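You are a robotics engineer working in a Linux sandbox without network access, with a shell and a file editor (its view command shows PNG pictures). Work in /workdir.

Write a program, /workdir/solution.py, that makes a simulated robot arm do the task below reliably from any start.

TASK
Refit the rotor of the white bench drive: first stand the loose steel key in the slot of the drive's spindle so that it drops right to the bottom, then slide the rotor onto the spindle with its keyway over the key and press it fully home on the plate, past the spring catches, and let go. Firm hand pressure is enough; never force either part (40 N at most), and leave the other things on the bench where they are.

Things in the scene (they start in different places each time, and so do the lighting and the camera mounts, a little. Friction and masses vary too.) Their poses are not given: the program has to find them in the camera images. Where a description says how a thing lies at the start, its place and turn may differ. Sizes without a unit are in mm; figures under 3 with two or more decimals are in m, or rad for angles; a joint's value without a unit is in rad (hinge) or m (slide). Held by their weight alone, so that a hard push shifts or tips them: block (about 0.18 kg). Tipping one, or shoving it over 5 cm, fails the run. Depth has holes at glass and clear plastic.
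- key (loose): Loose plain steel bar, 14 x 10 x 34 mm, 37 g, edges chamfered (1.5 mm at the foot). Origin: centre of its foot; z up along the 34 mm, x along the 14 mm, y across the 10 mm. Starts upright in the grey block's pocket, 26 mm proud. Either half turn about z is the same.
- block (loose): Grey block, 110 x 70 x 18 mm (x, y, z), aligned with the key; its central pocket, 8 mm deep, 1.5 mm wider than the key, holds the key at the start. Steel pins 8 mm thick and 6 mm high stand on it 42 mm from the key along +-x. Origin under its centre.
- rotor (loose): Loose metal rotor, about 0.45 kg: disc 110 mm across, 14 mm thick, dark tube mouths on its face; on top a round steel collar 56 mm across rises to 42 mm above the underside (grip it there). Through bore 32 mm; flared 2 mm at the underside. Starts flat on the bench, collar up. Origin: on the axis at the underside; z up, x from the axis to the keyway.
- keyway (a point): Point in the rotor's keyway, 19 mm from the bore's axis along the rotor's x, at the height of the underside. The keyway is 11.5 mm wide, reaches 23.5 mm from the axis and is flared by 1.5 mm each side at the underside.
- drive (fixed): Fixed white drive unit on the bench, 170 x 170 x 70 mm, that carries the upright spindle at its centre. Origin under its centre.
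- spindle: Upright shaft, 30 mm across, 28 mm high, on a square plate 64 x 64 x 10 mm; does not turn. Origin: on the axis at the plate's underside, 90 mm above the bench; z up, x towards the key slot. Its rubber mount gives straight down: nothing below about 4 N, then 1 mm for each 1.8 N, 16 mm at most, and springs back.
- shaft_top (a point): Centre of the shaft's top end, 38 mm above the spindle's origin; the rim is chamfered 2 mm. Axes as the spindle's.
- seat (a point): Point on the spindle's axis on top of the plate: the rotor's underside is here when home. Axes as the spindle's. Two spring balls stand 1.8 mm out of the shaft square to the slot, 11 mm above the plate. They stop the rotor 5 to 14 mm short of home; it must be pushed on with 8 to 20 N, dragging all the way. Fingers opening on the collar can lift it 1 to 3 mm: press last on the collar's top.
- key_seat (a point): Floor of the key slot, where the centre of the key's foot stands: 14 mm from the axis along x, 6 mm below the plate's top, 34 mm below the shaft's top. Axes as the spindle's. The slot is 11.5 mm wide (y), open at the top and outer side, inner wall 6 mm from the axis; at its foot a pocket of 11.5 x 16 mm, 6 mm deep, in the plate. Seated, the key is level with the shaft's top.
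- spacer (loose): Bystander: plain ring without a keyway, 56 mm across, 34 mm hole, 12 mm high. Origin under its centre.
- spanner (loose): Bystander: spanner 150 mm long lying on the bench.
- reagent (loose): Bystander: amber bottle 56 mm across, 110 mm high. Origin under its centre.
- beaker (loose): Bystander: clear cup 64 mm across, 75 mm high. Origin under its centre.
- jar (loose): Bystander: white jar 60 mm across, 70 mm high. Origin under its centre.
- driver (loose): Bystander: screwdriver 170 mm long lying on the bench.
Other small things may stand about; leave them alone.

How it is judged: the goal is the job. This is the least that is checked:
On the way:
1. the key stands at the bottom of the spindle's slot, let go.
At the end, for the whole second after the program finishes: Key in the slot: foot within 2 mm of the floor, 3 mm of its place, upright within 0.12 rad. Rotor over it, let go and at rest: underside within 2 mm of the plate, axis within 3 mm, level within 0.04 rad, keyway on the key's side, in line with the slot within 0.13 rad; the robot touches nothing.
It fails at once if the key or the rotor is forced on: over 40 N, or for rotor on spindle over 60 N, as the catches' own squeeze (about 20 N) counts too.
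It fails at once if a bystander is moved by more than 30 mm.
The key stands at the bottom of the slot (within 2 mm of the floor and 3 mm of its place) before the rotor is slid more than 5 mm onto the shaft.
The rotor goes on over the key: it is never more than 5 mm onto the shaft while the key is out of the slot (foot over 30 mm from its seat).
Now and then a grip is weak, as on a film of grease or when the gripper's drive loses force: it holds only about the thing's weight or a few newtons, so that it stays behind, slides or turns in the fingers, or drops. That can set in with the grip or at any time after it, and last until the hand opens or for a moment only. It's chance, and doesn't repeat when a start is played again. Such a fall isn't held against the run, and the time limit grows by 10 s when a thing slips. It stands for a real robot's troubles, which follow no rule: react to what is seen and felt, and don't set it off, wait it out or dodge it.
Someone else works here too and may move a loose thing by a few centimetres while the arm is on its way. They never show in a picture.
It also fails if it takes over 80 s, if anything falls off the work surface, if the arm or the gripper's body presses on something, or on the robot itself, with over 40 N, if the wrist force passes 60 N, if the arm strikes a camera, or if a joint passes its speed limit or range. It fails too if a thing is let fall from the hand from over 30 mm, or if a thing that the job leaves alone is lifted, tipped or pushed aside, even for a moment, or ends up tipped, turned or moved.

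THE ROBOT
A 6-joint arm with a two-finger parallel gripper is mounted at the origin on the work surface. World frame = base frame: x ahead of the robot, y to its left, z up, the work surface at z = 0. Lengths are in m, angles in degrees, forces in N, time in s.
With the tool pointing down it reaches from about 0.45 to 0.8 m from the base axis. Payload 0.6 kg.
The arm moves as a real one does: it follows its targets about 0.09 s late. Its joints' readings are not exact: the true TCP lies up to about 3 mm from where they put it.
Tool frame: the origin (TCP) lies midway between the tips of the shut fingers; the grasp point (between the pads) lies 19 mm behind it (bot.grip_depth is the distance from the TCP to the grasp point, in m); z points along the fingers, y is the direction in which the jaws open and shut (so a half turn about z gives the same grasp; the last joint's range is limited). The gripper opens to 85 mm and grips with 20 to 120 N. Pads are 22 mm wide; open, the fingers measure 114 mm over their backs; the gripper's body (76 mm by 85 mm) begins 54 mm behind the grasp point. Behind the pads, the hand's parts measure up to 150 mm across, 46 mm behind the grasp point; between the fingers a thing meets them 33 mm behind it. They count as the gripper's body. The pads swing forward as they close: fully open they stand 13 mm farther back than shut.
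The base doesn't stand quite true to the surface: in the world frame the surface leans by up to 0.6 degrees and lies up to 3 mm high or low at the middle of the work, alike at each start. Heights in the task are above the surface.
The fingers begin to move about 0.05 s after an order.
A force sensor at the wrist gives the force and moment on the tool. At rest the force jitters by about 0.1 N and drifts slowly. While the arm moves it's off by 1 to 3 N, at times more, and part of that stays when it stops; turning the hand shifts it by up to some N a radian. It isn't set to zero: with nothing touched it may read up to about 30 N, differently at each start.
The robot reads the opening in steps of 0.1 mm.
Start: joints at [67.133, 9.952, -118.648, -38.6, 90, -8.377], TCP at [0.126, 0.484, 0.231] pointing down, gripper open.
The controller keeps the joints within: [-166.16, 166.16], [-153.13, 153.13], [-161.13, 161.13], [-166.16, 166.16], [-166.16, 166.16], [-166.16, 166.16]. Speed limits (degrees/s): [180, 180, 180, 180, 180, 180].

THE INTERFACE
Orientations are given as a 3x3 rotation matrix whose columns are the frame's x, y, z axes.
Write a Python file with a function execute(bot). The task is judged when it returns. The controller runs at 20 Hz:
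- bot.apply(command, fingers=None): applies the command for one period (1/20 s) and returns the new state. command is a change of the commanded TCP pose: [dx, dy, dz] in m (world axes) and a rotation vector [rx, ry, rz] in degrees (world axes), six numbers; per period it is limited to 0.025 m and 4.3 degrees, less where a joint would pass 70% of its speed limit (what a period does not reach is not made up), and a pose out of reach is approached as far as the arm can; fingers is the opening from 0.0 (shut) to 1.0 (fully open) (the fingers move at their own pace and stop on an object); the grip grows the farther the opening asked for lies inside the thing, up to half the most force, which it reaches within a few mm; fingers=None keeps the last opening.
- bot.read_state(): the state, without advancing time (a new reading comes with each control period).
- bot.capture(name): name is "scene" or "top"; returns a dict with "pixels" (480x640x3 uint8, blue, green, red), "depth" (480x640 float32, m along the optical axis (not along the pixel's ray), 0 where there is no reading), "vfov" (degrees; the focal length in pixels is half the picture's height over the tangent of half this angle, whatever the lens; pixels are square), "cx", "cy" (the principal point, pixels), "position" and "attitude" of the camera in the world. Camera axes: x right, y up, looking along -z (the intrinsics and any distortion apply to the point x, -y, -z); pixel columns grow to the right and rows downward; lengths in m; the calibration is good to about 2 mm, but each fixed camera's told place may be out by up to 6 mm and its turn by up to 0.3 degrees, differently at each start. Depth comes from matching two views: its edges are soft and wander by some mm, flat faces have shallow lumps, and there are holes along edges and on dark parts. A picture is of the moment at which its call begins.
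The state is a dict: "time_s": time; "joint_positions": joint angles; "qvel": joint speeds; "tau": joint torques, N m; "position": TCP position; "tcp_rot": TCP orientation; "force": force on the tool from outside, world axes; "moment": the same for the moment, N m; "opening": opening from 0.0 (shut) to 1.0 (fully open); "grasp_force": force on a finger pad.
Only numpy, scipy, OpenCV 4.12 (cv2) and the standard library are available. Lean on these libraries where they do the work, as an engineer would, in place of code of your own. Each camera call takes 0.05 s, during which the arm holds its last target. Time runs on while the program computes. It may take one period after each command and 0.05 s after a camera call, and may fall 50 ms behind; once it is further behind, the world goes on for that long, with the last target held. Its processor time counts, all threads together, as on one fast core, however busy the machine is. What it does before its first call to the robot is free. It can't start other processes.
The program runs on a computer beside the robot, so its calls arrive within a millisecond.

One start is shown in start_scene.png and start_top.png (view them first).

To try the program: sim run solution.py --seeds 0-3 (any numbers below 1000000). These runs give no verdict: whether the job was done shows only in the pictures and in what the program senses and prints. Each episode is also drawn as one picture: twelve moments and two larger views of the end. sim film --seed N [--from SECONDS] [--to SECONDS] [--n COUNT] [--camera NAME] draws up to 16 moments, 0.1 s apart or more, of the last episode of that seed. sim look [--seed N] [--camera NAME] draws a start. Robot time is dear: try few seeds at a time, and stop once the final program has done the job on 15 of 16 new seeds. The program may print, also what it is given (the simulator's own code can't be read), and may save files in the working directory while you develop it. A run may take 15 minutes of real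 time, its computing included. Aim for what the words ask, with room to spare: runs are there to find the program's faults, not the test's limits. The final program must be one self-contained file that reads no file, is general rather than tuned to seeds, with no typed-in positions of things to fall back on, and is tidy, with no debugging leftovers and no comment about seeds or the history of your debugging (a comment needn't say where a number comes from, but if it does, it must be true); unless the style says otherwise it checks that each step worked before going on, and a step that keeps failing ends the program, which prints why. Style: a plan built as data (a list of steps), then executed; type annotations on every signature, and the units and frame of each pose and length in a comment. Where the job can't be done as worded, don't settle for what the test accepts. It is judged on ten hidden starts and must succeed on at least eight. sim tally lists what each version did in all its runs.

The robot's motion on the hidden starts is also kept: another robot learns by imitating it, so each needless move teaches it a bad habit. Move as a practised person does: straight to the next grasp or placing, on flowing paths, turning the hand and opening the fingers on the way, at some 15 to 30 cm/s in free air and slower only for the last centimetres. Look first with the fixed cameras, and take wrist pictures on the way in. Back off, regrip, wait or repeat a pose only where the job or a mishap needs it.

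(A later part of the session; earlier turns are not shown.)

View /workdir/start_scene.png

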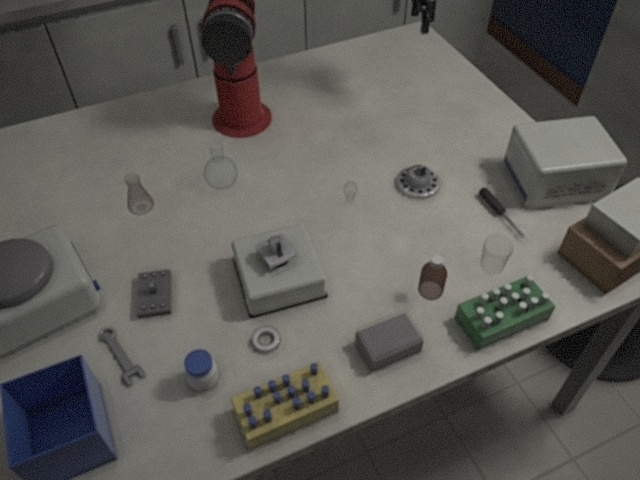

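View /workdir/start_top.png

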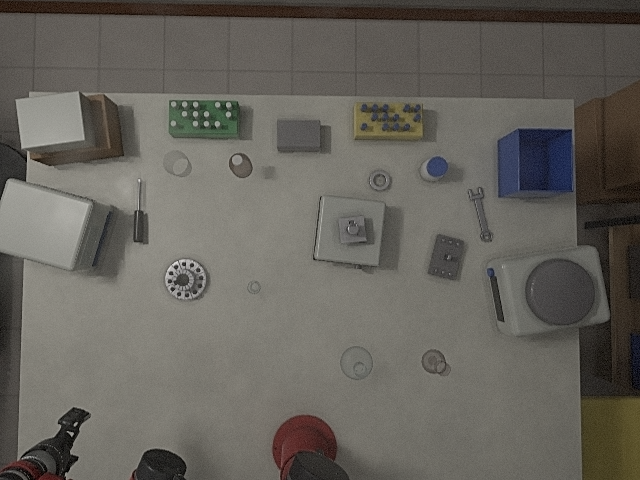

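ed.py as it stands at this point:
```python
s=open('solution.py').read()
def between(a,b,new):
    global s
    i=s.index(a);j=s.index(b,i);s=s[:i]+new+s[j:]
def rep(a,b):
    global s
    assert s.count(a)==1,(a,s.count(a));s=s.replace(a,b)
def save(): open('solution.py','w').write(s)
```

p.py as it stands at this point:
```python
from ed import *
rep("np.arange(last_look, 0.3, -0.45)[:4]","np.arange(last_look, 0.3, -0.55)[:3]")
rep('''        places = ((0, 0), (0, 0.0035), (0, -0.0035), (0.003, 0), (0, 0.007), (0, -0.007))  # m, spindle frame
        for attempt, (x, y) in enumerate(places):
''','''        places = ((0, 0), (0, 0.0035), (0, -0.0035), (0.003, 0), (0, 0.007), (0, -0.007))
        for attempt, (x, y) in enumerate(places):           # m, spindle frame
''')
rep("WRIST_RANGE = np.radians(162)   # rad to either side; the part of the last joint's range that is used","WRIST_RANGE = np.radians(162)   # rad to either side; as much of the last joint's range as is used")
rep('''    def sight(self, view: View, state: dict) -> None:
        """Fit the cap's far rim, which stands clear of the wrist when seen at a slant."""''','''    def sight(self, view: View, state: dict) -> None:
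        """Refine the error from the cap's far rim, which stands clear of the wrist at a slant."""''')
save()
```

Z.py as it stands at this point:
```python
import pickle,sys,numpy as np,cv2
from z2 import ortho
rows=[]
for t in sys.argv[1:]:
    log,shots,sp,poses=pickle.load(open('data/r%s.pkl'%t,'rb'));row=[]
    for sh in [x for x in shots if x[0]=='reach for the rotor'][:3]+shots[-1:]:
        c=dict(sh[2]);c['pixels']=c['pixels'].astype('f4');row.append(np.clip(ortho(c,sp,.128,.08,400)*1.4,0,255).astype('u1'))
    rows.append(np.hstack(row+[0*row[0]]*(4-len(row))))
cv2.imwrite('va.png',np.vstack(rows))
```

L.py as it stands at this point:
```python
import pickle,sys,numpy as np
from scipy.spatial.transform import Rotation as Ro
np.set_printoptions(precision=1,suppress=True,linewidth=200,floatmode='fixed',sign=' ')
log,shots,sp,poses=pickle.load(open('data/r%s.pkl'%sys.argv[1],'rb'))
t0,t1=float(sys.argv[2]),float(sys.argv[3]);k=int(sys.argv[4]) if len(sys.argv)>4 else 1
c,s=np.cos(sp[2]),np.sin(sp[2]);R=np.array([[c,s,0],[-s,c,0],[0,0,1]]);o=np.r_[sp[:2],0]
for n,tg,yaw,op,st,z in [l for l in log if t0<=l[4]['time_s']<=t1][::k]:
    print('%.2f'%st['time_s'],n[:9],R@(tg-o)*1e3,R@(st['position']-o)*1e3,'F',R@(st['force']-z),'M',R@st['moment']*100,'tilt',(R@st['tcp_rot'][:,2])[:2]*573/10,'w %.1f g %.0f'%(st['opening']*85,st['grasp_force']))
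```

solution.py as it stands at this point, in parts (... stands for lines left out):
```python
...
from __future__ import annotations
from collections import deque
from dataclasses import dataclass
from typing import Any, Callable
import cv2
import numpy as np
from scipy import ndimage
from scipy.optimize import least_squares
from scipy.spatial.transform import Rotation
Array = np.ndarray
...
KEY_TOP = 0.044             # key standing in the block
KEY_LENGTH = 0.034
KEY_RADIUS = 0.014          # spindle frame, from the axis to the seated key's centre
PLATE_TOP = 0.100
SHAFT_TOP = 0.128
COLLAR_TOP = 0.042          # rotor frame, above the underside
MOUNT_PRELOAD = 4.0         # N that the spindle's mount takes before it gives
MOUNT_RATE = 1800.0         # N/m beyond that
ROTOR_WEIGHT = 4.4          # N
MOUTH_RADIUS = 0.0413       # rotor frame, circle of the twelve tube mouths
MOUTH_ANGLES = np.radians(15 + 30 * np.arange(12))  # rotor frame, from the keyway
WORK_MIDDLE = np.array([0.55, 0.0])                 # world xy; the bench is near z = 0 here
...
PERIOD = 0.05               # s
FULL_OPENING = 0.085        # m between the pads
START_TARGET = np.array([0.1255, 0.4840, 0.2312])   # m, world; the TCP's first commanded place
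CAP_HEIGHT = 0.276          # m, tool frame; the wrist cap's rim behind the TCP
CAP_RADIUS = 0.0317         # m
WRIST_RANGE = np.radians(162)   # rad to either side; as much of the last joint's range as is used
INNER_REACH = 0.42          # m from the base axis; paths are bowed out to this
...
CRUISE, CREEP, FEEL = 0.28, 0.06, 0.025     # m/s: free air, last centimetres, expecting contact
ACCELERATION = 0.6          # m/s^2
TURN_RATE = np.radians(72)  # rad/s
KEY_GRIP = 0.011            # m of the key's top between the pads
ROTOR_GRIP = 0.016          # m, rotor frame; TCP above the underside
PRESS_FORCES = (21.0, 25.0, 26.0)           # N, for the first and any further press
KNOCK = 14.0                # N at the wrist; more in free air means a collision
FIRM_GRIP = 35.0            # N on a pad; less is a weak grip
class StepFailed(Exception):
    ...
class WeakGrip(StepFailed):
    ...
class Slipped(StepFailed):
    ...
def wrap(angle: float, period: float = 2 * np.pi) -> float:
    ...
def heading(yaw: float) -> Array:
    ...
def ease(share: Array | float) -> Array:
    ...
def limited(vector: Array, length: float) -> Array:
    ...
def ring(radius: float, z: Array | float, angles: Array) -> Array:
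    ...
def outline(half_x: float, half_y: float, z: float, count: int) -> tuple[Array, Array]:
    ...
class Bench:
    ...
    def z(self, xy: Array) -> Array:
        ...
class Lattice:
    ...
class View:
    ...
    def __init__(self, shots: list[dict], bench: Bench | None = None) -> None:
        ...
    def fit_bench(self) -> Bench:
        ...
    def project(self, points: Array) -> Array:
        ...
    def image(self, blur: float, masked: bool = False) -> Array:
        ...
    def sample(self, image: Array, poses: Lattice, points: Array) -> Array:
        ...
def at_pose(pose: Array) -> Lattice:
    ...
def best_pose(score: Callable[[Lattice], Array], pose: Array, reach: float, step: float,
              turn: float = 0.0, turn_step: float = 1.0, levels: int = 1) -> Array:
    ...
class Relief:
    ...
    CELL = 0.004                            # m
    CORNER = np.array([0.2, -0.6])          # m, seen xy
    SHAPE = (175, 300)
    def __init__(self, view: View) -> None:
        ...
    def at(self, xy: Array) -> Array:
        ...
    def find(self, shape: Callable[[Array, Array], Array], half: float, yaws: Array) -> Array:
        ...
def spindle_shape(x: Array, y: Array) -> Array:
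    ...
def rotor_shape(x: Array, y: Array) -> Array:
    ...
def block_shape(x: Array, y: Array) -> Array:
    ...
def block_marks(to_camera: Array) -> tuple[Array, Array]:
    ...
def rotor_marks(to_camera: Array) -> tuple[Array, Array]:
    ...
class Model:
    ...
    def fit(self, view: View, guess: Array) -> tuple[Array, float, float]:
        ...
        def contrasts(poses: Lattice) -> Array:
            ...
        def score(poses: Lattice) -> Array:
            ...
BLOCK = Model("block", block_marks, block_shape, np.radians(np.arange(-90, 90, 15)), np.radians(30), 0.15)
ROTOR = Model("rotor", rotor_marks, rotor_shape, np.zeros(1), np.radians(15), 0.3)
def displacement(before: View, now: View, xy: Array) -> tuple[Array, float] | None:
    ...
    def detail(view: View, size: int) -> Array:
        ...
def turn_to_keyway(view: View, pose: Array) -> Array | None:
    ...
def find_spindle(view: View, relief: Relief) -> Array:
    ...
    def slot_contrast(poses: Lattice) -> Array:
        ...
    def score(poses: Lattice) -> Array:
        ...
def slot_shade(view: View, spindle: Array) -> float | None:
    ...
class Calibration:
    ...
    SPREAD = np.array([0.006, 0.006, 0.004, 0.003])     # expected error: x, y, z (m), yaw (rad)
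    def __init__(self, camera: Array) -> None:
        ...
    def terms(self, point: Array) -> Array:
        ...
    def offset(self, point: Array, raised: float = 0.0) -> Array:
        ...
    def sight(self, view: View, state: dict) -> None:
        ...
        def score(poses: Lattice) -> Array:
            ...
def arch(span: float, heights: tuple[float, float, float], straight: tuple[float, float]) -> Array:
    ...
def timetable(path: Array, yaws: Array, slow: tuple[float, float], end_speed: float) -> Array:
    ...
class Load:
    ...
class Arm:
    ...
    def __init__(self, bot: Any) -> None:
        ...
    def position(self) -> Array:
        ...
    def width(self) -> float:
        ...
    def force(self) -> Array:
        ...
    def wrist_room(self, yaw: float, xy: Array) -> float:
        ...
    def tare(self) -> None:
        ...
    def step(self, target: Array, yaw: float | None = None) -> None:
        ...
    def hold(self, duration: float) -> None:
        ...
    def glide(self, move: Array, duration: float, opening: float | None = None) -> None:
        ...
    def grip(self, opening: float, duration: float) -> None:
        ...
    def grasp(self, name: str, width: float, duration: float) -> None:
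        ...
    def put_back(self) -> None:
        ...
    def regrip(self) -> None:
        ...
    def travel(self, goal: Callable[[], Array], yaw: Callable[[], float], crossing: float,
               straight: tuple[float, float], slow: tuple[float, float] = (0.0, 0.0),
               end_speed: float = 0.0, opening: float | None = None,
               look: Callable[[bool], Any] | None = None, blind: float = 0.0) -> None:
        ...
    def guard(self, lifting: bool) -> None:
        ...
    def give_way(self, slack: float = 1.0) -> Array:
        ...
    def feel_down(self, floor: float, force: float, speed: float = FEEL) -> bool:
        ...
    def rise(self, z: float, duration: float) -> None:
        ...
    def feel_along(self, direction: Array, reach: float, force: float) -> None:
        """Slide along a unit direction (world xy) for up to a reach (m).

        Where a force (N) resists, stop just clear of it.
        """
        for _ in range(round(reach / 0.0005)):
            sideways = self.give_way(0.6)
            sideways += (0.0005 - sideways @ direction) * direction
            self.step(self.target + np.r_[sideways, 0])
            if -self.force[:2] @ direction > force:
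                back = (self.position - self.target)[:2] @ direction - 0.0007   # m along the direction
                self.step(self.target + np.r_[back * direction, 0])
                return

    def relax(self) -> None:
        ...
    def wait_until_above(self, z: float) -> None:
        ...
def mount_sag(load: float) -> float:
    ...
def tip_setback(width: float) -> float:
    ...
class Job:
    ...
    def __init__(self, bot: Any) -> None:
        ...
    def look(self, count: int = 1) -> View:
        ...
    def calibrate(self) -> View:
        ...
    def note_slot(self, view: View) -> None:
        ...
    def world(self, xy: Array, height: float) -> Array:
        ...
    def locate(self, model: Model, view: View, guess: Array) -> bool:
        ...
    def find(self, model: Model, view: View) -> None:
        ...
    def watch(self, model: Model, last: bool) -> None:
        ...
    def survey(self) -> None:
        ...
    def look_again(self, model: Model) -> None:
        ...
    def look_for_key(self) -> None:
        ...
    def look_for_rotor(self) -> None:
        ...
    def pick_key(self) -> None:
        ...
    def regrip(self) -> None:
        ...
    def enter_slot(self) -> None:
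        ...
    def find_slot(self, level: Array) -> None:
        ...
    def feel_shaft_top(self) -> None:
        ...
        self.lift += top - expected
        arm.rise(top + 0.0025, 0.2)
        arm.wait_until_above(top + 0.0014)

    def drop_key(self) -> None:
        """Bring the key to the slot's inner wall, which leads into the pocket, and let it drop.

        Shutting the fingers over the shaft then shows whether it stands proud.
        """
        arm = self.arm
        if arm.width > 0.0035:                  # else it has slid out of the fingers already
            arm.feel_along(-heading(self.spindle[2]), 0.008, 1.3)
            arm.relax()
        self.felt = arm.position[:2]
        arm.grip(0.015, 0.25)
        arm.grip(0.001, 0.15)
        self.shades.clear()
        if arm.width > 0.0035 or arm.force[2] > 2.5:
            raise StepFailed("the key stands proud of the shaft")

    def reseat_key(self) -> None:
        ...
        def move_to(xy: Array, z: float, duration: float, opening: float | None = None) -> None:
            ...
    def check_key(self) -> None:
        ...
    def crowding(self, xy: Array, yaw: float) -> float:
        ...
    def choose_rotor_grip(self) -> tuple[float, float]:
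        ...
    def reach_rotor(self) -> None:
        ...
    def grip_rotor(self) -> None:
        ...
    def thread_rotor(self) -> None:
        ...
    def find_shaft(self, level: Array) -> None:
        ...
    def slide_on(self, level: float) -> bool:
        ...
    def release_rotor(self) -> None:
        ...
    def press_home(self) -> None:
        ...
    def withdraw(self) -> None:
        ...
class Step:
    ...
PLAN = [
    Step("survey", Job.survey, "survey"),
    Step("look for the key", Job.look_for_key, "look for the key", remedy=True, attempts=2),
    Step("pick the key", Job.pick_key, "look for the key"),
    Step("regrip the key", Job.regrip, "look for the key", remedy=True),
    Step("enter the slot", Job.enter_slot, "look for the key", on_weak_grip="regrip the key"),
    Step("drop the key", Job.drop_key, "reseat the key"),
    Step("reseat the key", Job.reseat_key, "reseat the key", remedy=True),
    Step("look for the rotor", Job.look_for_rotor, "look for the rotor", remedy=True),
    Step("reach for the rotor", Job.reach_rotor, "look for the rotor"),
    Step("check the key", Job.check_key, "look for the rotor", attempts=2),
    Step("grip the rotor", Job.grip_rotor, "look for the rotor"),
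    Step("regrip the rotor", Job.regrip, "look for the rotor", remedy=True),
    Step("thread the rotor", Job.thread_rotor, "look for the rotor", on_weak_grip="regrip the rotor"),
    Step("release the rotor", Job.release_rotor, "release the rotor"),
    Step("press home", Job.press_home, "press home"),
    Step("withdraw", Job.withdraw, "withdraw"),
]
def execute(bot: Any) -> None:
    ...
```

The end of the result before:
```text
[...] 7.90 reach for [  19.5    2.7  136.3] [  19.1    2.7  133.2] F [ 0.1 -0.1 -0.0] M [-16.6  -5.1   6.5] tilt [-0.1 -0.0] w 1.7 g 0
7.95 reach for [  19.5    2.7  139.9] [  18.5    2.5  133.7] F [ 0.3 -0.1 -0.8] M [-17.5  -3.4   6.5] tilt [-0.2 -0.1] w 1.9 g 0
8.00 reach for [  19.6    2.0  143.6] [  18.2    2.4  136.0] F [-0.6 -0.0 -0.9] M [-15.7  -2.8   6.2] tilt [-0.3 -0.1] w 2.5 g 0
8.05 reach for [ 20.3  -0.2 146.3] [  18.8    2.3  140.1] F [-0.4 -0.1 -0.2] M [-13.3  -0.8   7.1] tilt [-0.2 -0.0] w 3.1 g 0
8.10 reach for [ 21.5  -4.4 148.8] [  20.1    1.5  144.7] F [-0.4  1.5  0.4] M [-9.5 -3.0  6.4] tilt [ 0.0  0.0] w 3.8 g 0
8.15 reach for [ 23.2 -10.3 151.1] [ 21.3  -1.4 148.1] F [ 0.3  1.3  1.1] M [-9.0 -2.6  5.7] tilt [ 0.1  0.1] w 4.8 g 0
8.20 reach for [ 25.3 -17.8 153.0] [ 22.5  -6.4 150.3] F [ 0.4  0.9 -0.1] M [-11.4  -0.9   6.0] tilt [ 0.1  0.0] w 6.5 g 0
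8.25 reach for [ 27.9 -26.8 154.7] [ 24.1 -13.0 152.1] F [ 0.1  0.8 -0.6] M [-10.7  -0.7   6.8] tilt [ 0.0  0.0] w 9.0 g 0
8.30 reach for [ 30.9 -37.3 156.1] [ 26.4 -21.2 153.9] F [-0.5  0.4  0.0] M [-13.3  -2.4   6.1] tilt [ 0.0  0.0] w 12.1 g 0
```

```bash
cd /workdir && ls -t /tmp/bash_jobs.*/ | head -20; ls; for f in $(grep -l "seed 20[0-7]" /tmp/bash_jobs.*/*/stdout 2>/dev/null); do echo $f; done; ls data | head -80
```

```text
85593434dc33
L.py
Z.py
cap.py
cap2.py
data
dev.py
dev.sh
devtail.txt
ed.py
ex.py
ex_main.txt
fit.py
grab.py
inj.py
injtail.txt
lib.txt
p.py
pics
s.py
solution.py
start_scene.png
start_top.png
t.py
t2.py
v.py
v0.png
v1.png
v2.png
va.png
vb.png
vc.png
vd.png
ve.png
vf.png
z.py
z2.py
e11879.pkl
e27882.pkl
e40534.pkl
g00.pkl
g01.pkl
g02.pkl
g03.pkl
g04.pkl
g05.pkl
g06.pkl
g07.pkl
g08.pkl
g09.pkl
g10.pkl
g11.pkl
h00272.pkl
h01851.pkl
h02299.pkl
h04862.pkl
h07815.pkl
h09619.pkl
h10893.pkl
h14459.pkl
h24672.pkl
h25791.pkl
h31506.pkl
h31615.pkl
h33032.pkl
h35080.pkl
h43035.pkl
h46080.pkl
h50131.pkl
h53102.pkl
h57765.pkl
h64948.pkl
h72650.pkl
h75382.pkl
h76621.pkl
h79827.pkl
h81047.pkl
h85553.pkl
h86280.pkl
h86713.pkl
h88524.pkl
h93658.pkl
r05539.pkl
r06365.pkl
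r11879.pkl
r14338.pkl
r18873.pkl
r21583.pkl
r27882.pkl
r40421.pkl
r40534.pkl
r41052.pkl
r45601.pkl
r53361.pkl
r74514.pkl
r81349.pkl
r87325.pkl
```

```bash
cd /workdir && cat > W.py <<'E'
import pickle,glob,os,numpy as np
for f in sorted(glob.glob('data/r*.pkl'),key=os.path.getmtime):
    log,shots,sp,poses=pickle.load(open(f,'rb'))
    c,s=np.cos(sp[2]),np.sin(sp[2]);R=np.array([[c,s,0],[-s,c,0],[0,0,1]]);o=np.r_[sp[:2],0]
    e=[l for l in log if l[0]=='enter the slot'];d=[l for l in log if l[0]=='drop the key']
    if not d: continue
    P=lambda l:R@(l[4]['position']-o)*1e3;T=lambda l:R@(l[1]-o)*1e3
    aim=[l for l in e[::-1] if T(l)[2]>T(e[-1])[2]+23][0]
    fx=np.array([(R@(l[4]['force']-l[5]))[0] for l in d]);i=np.argmax(fx>1.0)
    print(f,'aim->start %.1f %.1f'%tuple((T(e[-1])-T(aim))[:2]),'wall rel aim %.1f'%(P(d[i])-T(aim))[0],'fmax %.1f'%fx.max(),'n',len(d),'ming %.0f'%min(l[4]['grasp_force'] for l in e[-50:]+d[:i+1]))
E
python3 W.py; cat injtail.txt
```

```text
data/r81349.pkl aim->start -1.6 0.6 wall rel aim -1.5 fmax -0.0 n 13 ming 60
data/r40534.pkl aim->start -0.4 -1.2 wall rel aim -0.0 fmax 0.1 n 13 ming 59
data/r41052.pkl aim->start 0.0 0.0 wall rel aim -3.3 fmax 4.8 n 35 ming 60
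data/r53361.pkl aim->start 0.0 0.0 wall rel aim -3.6 fmax 4.5 n 37 ming 60
data/r05539.pkl aim->start -0.3 -1.5 wall rel aim -3.8 fmax 2.4 n 27 ming 59
data/r18873.pkl aim->start -0.0 0.0 wall rel aim -4.0 fmax 2.0 n 26 ming 59
data/r06365.pkl aim->start -0.2 2.0 wall rel aim -2.7 fmax 1.5 n 23 ming 59
data/r40421.pkl aim->start 0.0 0.0 wall rel aim -3.7 fmax 3.0 n 27 ming 59
data/r21583.pkl aim->start -0.0 -0.0 wall rel aim -0.9 fmax 1.9 n 21 ming 59
data/r87325.pkl aim->start -0.0 -0.7 wall rel aim -2.0 fmax 3.8 n 25 ming 59
data/r27882.pkl aim->start 0.0 -0.9 wall rel aim -4.2 fmax 2.0 n 27 ming 59
data/r14338.pkl aim->start 0.0 0.0 wall rel aim -2.2 fmax 2.4 n 23 ming 59
data/r11879.pkl aim->start 0.0 -2.6 wall rel aim -3.4 fmax 1.8 n 25 ming 59
data/r45601.pkl aim->start 0.0 -0.0 wall rel aim -1.7 fmax 2.7 n 32 ming 59
data/r74514.pkl aim->start -0.0 -0.0 wall rel aim -3.1 fmax 2.5 n 25 ming 59

# ---- dev logging
import pickle as _pk
PROBE=True
_exec=execute
class _Bot:
    def __init__(s,b): s.b=b;s.log=[];s.shots=[];s.job=None;s.name=''
    def read_state(s): return s.b.read_state()
    def apply(s,c,f=None):
        st=s.b.apply(c,f);a=s.job.arm
        s.log.append((s.name,a.target+np.array(c[:3]),a.yaw,a.opening,st,a.zero.copy()));return st
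    def capture(s,n):
        st=s.b.read_state();c=s.b.capture(n);s.shots.append((s.name,st,c));return c
def execute(bot):
    np.set_printoptions(precision=4,suppress=True,linewidth=200)
    B=_Bot(bot)
    oi=Job.__init__
    def ini(j,b): oi(j,b);B.job=j
    Job.__init__=ini
    for st in PLAN:
        def w(j,st=st,act=st.action):
            B.name=st.name
            try: return act(j)
            finally:
                a=j.arm
                print('%5.2f %-18s p%s yaw%.0f F%s w%.1f g%.0f off%s lift%.1f'%(a.state['time_s'],st.name,(a.position*1e3).round(1),np.degrees(a.yaw),a.force.round(1),a.width*1e3,a.state['grasp_force'],(j.calibration.error*1e3).round(1),j.lift*1e3))
        st.action=w
    once=set()
    def first(k):
        r=k not in once;once.add(k);return r
    mode=lambda:{'11879':'aim','27882':'drop','14338':'keyway','45601':'proud'}.get('%05d'%(int(B.shots[0][2]['position'][0]*1e7)%100000))
    ofs=Job.find_slot
    Job.find_slot=lambda j,l:ofs(j,l+np.r_[heading(j.spindle[2]+np.pi/2)*.0045,0]*(mode()=='aim'))
    osh=Job.find_shaft
    def sh(j,l):
        if mode()=='aim':
            d=np.r_[-heading(j.spindle[2])*.005,0];j.arm.glide(d,.2);l=l+d
        osh(j,l)
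    Job.find_shaft=sh
    og=Arm.guard
    def gd(a,l):
        if B.name=='thread the rotor':
            if mode()=='drop' and a.target[2]>.04 and first('w'): raise WeakGrip('injected')
            if mode()=='drop' and np.linalg.norm((a.target-a.held.origin)[:2])>.04 and first('d'):
                a.opening=.062;h=a.held;a.held=None
                for _ in range(4):a.step(a.target+[.003,.008,0])
                a.opening=.042;a.held=h
        if B.name=='enter the slot' and mode()=='keyway' and a.target[2]>.05 and first('k'): raise WeakGrip('injected')
        og(a,l)
    Arm.guard=gd
    ogr=Arm.grasp
    def gr(a,n,w,t):
        ogr(a,n,w,t)
        if mode()=='keyway' and n=='rotor' and first('y'): B.job.placing_yaw-=np.pi/6
    Arm.grasp=gr
    ofa=Arm.feel_along
    def fa(a,d,r,f):
        ofa(a,d,r,f)
        if mode()=='proud' and first('p'): a.glide(np.r_[-d*.004,0],.3);a.hold(.3)
    Arm.feel_along=fa
    osl=Job.slide_on
    def sl(j,l):
        a=j.arm;t=a.target;r=osl(j,l);ex,ey=heading(j.spindle[2]),heading(j.spindle[2]+np.pi/2);d=(a.position-t)[:2]*1e3
        print('      slide',r,'shift %.1f %.1f depth %.1f'%(d@ex,d@ey,(l-a.position[2])*1e3),'shade',round(j.empty_shade,2),np.round(j.shades,2));return r
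    Job.slide_on=sl
    oms=mount_sag
    def ms(l):
        r=oms(l);j=B.job
        if B.name=='press home': print('      short %.1f at %.1f N'%(1e3*(j.arm.position[2]+r-j.world(j.spindle[:2],.142)[2]+tip_setback(.038)),l))
        return r
    globals()['mount_sag']=ms
    try: _exec(B)
    finally:
        j=B.job;w=[(l[0],round(l[4]['time_s'],2)) for l in B.log if l[3]<l[4]['opening']*.085-.006 and l[4]['grasp_force']<20 and l[0] in('enter the slot','thread the rotor')];print('WEAK',w[:1],w[-1:],len(w))
        tag='%05d'%(int(B.shots[0][2]['position'][0]*1e7)%100000);print('tag',tag)
        B.capture('top');B.capture('scene')
        _pk.dump((B.log,B.shots[:14]+B.shots[14:][-6:],j.spindle,j.poses),open('data/r%s.pkl'%tag,'wb'))
```

```bash
cd /workdir && cat > p.py <<'E'
from ed import *
rep('''        for _ in range(round(reach / 0.0005)):
            sideways = self.give_way(0.6)
            sideways += (0.0005 - sideways @ direction) * direction
''','''        for advance in [0.0005] * round(reach / 0.0005) + [0.0] * 3:    # m; the hand lags at the end
            sideways = self.give_way(0.6)
            sideways += (advance - sideways @ direction) * direction
''')
rep('''        Shutting the fingers over the shaft then shows whether it stands proud.
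''','''        The reach is short, as a weakly held key would pivot on the wall unfelt and swing its foot
        out. Shutting the fingers over the shaft then shows whether it stands proud.
''')
rep("arm.feel_along(-heading(self.spindle[2]), 0.008, 1.3)","arm.feel_along(-heading(self.spindle[2]), 0.003, 1.3)")
save()
E
python3 p.py
mk(){ python3 - "$1" <<'E'
import sys
t=open('devtail.txt').read()
t=t.replace("    try: _exec(B)","""    ofa=Arm.feel_along;once=[]
    def fa(a,d,r,f):
        if not once:
            once.append(1)
            for o in np.arange(.0080,.0104,.0001):
                a.opening=o;a.hold(.1)
                if a.state['grasp_force']<2.5: break
            print('      feeble',o,a.state['grasp_force']);r=%s
        p=a.position;ofa(a,d,r,f);print('      went %%.1f'%%((a.position-p)[:2]@d*1e3),a.state['grasp_force'])
    Arm.feel_along=fa
    PLAN[:]=PLAN[:10];PLAN[-1].attempts=1
    try: _exec(B)"""%sys.argv[1]).replace("tag='%05d'","print(np.round(j.shades,2));tag='%05d'")
open('inj.py','w').write(open('solution.py').read()+t)
E
}
mk 0.008; sim run inj.py --seeds 207; python3 Z.py 74514; cp va.png vb.png; python3 L.py 74514 6.5 10 2 | head -40
mk r; sim run inj.py --seeds 5,207; python3 Z.py 74514 45601; python3 -c "
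import cv2;cv2.imwrite('va.png',cv2.vconcat([cv2.imread('vb.png'),cv2.imread('va.png')]))"
```

View /workdir/va.png

```text
seed 207: ran (14.3 s)
  peaks (forces smoothed over 0.04 s; joint_speed as a share of its limit): {'wrist_N': 5.66, 'joint_speed': 0.29}; upsets: ['rotor was moved 16 mm at 10.9 s']
  printed:
     0.00 survey             p[124.9 482.5 227.3] yaw75 F[0. 0. 0.] w85.0 g0 off[0. 0. 0. 0.] lift0.0
     2.75 pick the key       p[433.4 394.7  31.2] yaw-4 F[0.1 0.2 0.3] w8.0 g59 off[-7.  -2.  -0.1  0.6] lift0.0
     6.55 enter the slot     p[524.9 106.7 132.3] yaw-10 F[0.2 0.2 0.1] w8.0 g59 off[-6.7 -1.5  0.7  1.7] lift3.3
          feeble 0.009899999999999989 1.637312327802647
          went 3.7 1.348744947463274
     9.80 drop the key       p[523.  107.4 133.3] yaw-10 F[0.5 0.1 0.7] w1.0 g0 off[-6.7 -1.5  0.7  1.7] lift3.3
    12.90 reach for the rotor p[ 583.2 -314.5   22.4] yaw0 F[-0.6  0.5 -0.8] w78.0 g0 off[-6.4 -1.7  0.2  2.4] lift3.3
    12.90 check the key      p[ 583.2 -314.5   22.4] yaw0 F[-0.6  0.5 -0.8] w78.0 g0 off[-6.4 -1.7  0.2  2.4] lift3.3
    The key is seated and the rotor is home.
    WEAK [] [] 0
    [-0.07 -0.04 -0.05]
    tag 74514
seed 207 drawn, picture: /workdir/pics/film_87_207.png
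1 run
6.50 enter the [  21.5    2.7  133.2] [  20.8    2.5  131.4] F [-0.3 -0.0 -0.1] M [-16.5  -1.6   6.7] tilt [-0.1 -0.0] w 8.0 g 59
6.60 drop the  [  21.5    2.7  133.2] [  21.3    2.5  132.7] F [ 0.5 -0.2  0.5] M [-17.0  -4.8   6.8] tilt [-0.0 -0.0] w 8.0 g 59
6.70 drop the  [  21.5    2.7  133.2] [  21.1    2.5  132.6] F [-0.0  0.1  0.2] M [-16.7  -2.8   6.4] tilt [-0.1 -0.0] w 8.1 g 51
6.80 drop the  [  21.5    2.7  133.2] [  21.3    2.6  132.9] F [ 0.1  0.0  0.1] M [-16.9  -3.9   6.9] tilt [-0.1 -0.0] w 8.3 g 49
6.90 drop the  [  21.5    2.7  133.2] [  21.5    2.6  133.1] F [-0.1 -0.1  0.2] M [-17.8  -3.1   6.5] tilt [-0.0 -0.0] w 8.4 g 46
7.00 drop the  [  21.5    2.7  133.2] [  21.5    2.6  133.2] F [ 0.0  0.0  0.2] M [-16.1  -2.8   6.8] tilt [-0.0 -0.0] w 8.4 g 43
7.10 drop the  [  21.5    2.7  133.2] [  21.6    2.6  133.3] F [ 0.2  0.1  0.1] M [-17.1  -3.0   6.3] tilt [-0.0 -0.0] w 8.6 g 41
7.20 drop the  [  21.5    2.7  133.2] [  21.6    2.6  133.3] F [ 0.1  0.0  0.2] M [-17.4  -4.6   6.8] tilt [-0.0 -0.0] w 8.7 g 38
7.30 drop the  [  21.5    2.7  133.2] [  21.6    2.6  133.3] F [ 0.1 -0.1  0.1] M [-17.3  -4.0   7.9] tilt [-0.0 -0.0] w 8.7 g 36
7.40 drop the  [  21.5    2.7  133.2] [  21.6    2.6  133.3] F [ 0.1 -0.1  0.1] M [-17.0  -4.2   6.9] tilt [-0.0 -0.0] w 8.9 g 33
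7.50 drop the  [  21.5    2.7  133.2] [  21.6    2.6  133.3] F [ 0.2  0.0 -0.0] M [-19.0  -3.0   6.7] tilt [-0.0 -0.0] w 8.9 g 30
7.60 drop the  [  21.5    2.7  133.2] [  21.6    2.6  133.3] F [ 0.0  0.0  0.1] M [-16.8  -1.9   6.8] tilt [-0.0 -0.0] w 9.0 g 28
7.70 drop the  [  21.5    2.7  133.2] [  21.6    2.6  133.3] F [-0.1 -0.1  0.2] M [-16.1  -3.5   6.2] tilt [-0.0 -0.0] w 9.2 g 25
7.80 drop the  [  21.5    2.7  133.2] [  21.6    2.6  133.3] F [ 0.3 -0.1 -0.0] M [-16.9  -3.4   6.9] tilt [-0.0 -0.0] w 9.2 g 22
7.90 drop the  [  21.5    2.7  133.2] [  21.6    2.6  133.3] F [-0.0 -0.3  0.3] M [-17.4  -3.2   6.4] tilt [-0.0 -0.0] w 9.3 g 20
8.00 drop the  [  21.5    2.7  133.2] [  21.6    2.7  133.4] F [ 0.1 -0.2  0.2] M [-16.0  -4.1   6.2] tilt [ 0.0 -0.0] w 9.3 g 17
8.10 drop the  [  21.5    2.7  133.2] [  21.6    2.7  133.3] F [ 0.1 -0.1  0.1] M [-16.2  -3.6   6.4] tilt [ 0.0 -0.0] w 9.4 g 15
8.20 drop the  [  21.5    2.7  133.2] [  21.6    2.7  133.4] F [ 0.1 -0.0  0.0] M [-16.9  -2.9   5.9] tilt [ 0.0  0.0] w 9.6 g 12
8.30 drop the  [  21.5    2.7  133.2] [  21.6    2.7  133.3] F [ 0.2 -0.2  0.2] M [-18.1  -3.9   6.1] tilt [ 0.0 -0.0] w 9.6 g 9
8.40 drop the  [  21.5    2.7  133.2] [  21.6    2.7  133.4] F [-0.0  0.1 -0.0] M [-16.6  -3.3   5.6] tilt [ 0.0 -0.0] w 9.7 g 7
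8.50 drop the  [  21.5    2.7  133.2] [  21.6    2.7  133.4] F [ 0.2 -0.2  0.3] M [-17.4  -3.8   6.3] tilt [ 0.0  0.0] w 9.9 g 4
8.60 drop the  [  21.0    2.7  133.2] [  21.6    2.7  133.3] F [ 0.3  0.2  0.0] M [-17.6  -4.4   6.2] tilt [ 0.0 -0.0] w 9.9 g 2
8.70 drop the  [  20.0    2.7  133.2] [  21.5    2.6  133.7] F [ 0.4 -0.1  0.3] M [-17.1  -6.0   7.4] tilt [ 0.0  0.0] w 9.9 g 2
8.80 drop the  [  19.0    2.7  133.2] [  20.3    2.4  133.5] F [ 0.1 -0.3  0.1] M [-17.1  -3.2   5.6] tilt [ 0.0 -0.0] w 9.9 g 2
8.90 drop the  [  18.0    2.7  133.2] [  19.1    2.4  133.4] F [ 0.0 -0.3 -0.0] M [-17.8  -3.4   6.6] tilt [-0.0 -0.0] w 9.9 g 2
9.00 drop the  [  17.0    2.7  133.2] [  18.3    2.5  133.5] F [ 1.5 -0.4 -0.2] M [-18.4 -22.3   7.2] tilt [ 0.0 -0.0] w 9.9 g 1
9.10 drop the  [  19.1    2.6  133.2] [  18.1    2.7  133.7] F [ 0.1  0.3 -0.1] M [-16.0  -1.8   6.9] tilt [ 0.1  0.0] w 9.9 g 1
9.20 drop the  [  19.1    2.6  133.2] [  18.9    2.8  133.9] F [ 0.4  0.1  0.4] M [-17.3  -3.0   6.9] tilt [ 0.1  0.0] w 9.9 g 1
9.30 drop the  [  19.1    2.6  133.2] [  19.1    2.9  133.9] F [ 0.2 -0.3  0.6] M [-17.7  -3.9   6.2] tilt [ 0.1  0.0] w 11.9 g 0
9.40 drop the  [  19.1    2.6  133.2] [  19.0    2.9  133.6] F [ 0.1 -0.1  0.5] M [-16.4  -2.5   6.5] tilt [ 0.0  0.0] w 14.0 g 0
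9.50 drop the  [  19.1    2.6  133.2] [  19.0    2.9  133.5] F [-0.1 -0.0  0.5] M [-17.3  -4.6   6.5] tilt [ 0.0  0.0] w 15.0 g 0
9.60 drop the  [  19.1    2.6  133.2] [  19.0    2.9  133.4] F [ 0.3 -0.0  0.5] M [-15.7  -4.0   6.5] tilt [ 0.0  0.0] w 10.8 g 0
9.70 drop the  [  19.1    2.6  133.2] [  19.0    2.9  133.4] F [ 0.4  0.1  0.7] M [-17.8  -3.2   5.7] tilt [ 0.0  0.0] w 1.5 g 0
9.80 drop the  [  19.1    2.6  133.2] [  19.0    2.8  133.3] F [ 0.4  0.1  0.7] M [-17.0  -3.7   6.6] tilt [ 0.0  0.0] w 1.0 g 0
9.90 reach for [  19.1    2.6  136.3] [  18.8    2.7  133.2] F [ 0.2  0.0 -0.5] M [-15.1  -4.9   6.5] tilt [-0.1 -0.0] w 1.7 g 0
10.00 reach for [  19.2    2.0  143.6] [  17.9    2.4  136.0] F [ 0.2 -0.4 -1.6] M [-16.8  -2.6   5.9] tilt [-0.3 -0.1] w 2.5 g 0
seed 5: ran (15.5 s)
  peaks (forces smoothed over 0.04 s; joint_speed as a share of its limit): {'wrist_N': 6.04, 'joint_speed': 0.59}
  printed:
     0.00 survey             p[124.9 482.5 227.3] yaw75 F[0. 0. 0.] w85.0 g0 off[0. 0. 0. 0.] lift0.0
     4.55 pick the key       p[ 391.3 -294.9   34.9] yaw25 F[ 0.1 -0.1  0.9] w7.8 g59 off[-2.   2.3  1.3 -0.3] lift0.0
     8.85 enter the slot     p[486.4 125.9 131.7] yaw-32 F[ 0.  -0.1  0.2] w7.8 g59 off[-1.9  1.8  2.6 -0.8] lift2.5
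          feeble 0.009899999999999989 2.120477083954029
          went 2.7 1.2949580176791642
    11.95 drop the key       p[484.5 127.6 132.7] yaw-32 F[-0.1  0.1 -0. ] w1.0 g0 off[-1.9  1.8  2.6 -0.8] lift2.5
    14.10 reach for the rotor p[487.  319.6  18.1] yaw-105 F[-0.7  0.2 -0.5] w78.0 g0 off[-1.4  0.6  5.5 -3.4] lift2.5
    14.10 check the key      p[487.  319.6  18.1] yaw-105 F[-0.7  0.2 -0.5] w78.0 g0 off[-1.4  0.6  5.5 -3.4] lift2.5
    The key is seated and the rotor is home.
    WEAK [] [] 0
    [ 0.08 -0.01]
    tag 45601
seed 207: ran (14.15 s)
  peaks (forces smoothed over 0.04 s; joint_speed as a share of its limit): {'wrist_N': 5.66, 'joint_speed': 0.29}; upsets: ['rotor was moved 16 mm at 10.8 s']
  printed:
     0.00 survey             p[124.9 482.5 227.3] yaw75 F[0. 0. 0.] w85.0 g0 off[0. 0. 0. 0.] lift0.0
     2.75 pick the key       p[433.4 394.7  31.2] yaw-4 F[0.1 0.2 0.3] w8.0 g59 off[-7.  -2.  -0.1  0.6] lift0.0
     6.55 enter the slot     p[524.9 106.7 132.3] yaw-10 F[0.2 0.2 0.1] w8.0 g59 off[-6.7 -1.5  0.7  1.7] lift3.3
          feeble 0.009899999999999989 1.637312327802647
          went 2.9 1.577567060594447
     9.65 drop the key       p[522.6 107.3 133.4] yaw-10 F[ 0.3 -0.1  0.5] w1.0 g0 off[-6.7 -1.5  0.7  1.7] lift3.3
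    12.75 reach for the rotor p[ 583.4 -314.5   22.4] yaw0 F[-0.1  0.  -0.4] w78.0 g0 off[-6.5 -1.7  0.2  2.2] lift3.3
    12.75 check the key      p[ 583.4 -314.5   22.4] yaw0 F[-0.1  0.  -0.4] w78.0 g0 off[-6.5 -1.7  0.2  2.2] lift3.3
    check the key: the key is not standing in the slot
    Stopped: 'check the key' failed 1 times.
    WEAK [] [] 0
    [-1.12 -1.1  -1.04]
    tag 74514
seed 5 drawn, picture: /workdir/pics/film_89_5.png
seed 207 drawn, picture: /workdir/pics/film_89_207.png
2 run
```

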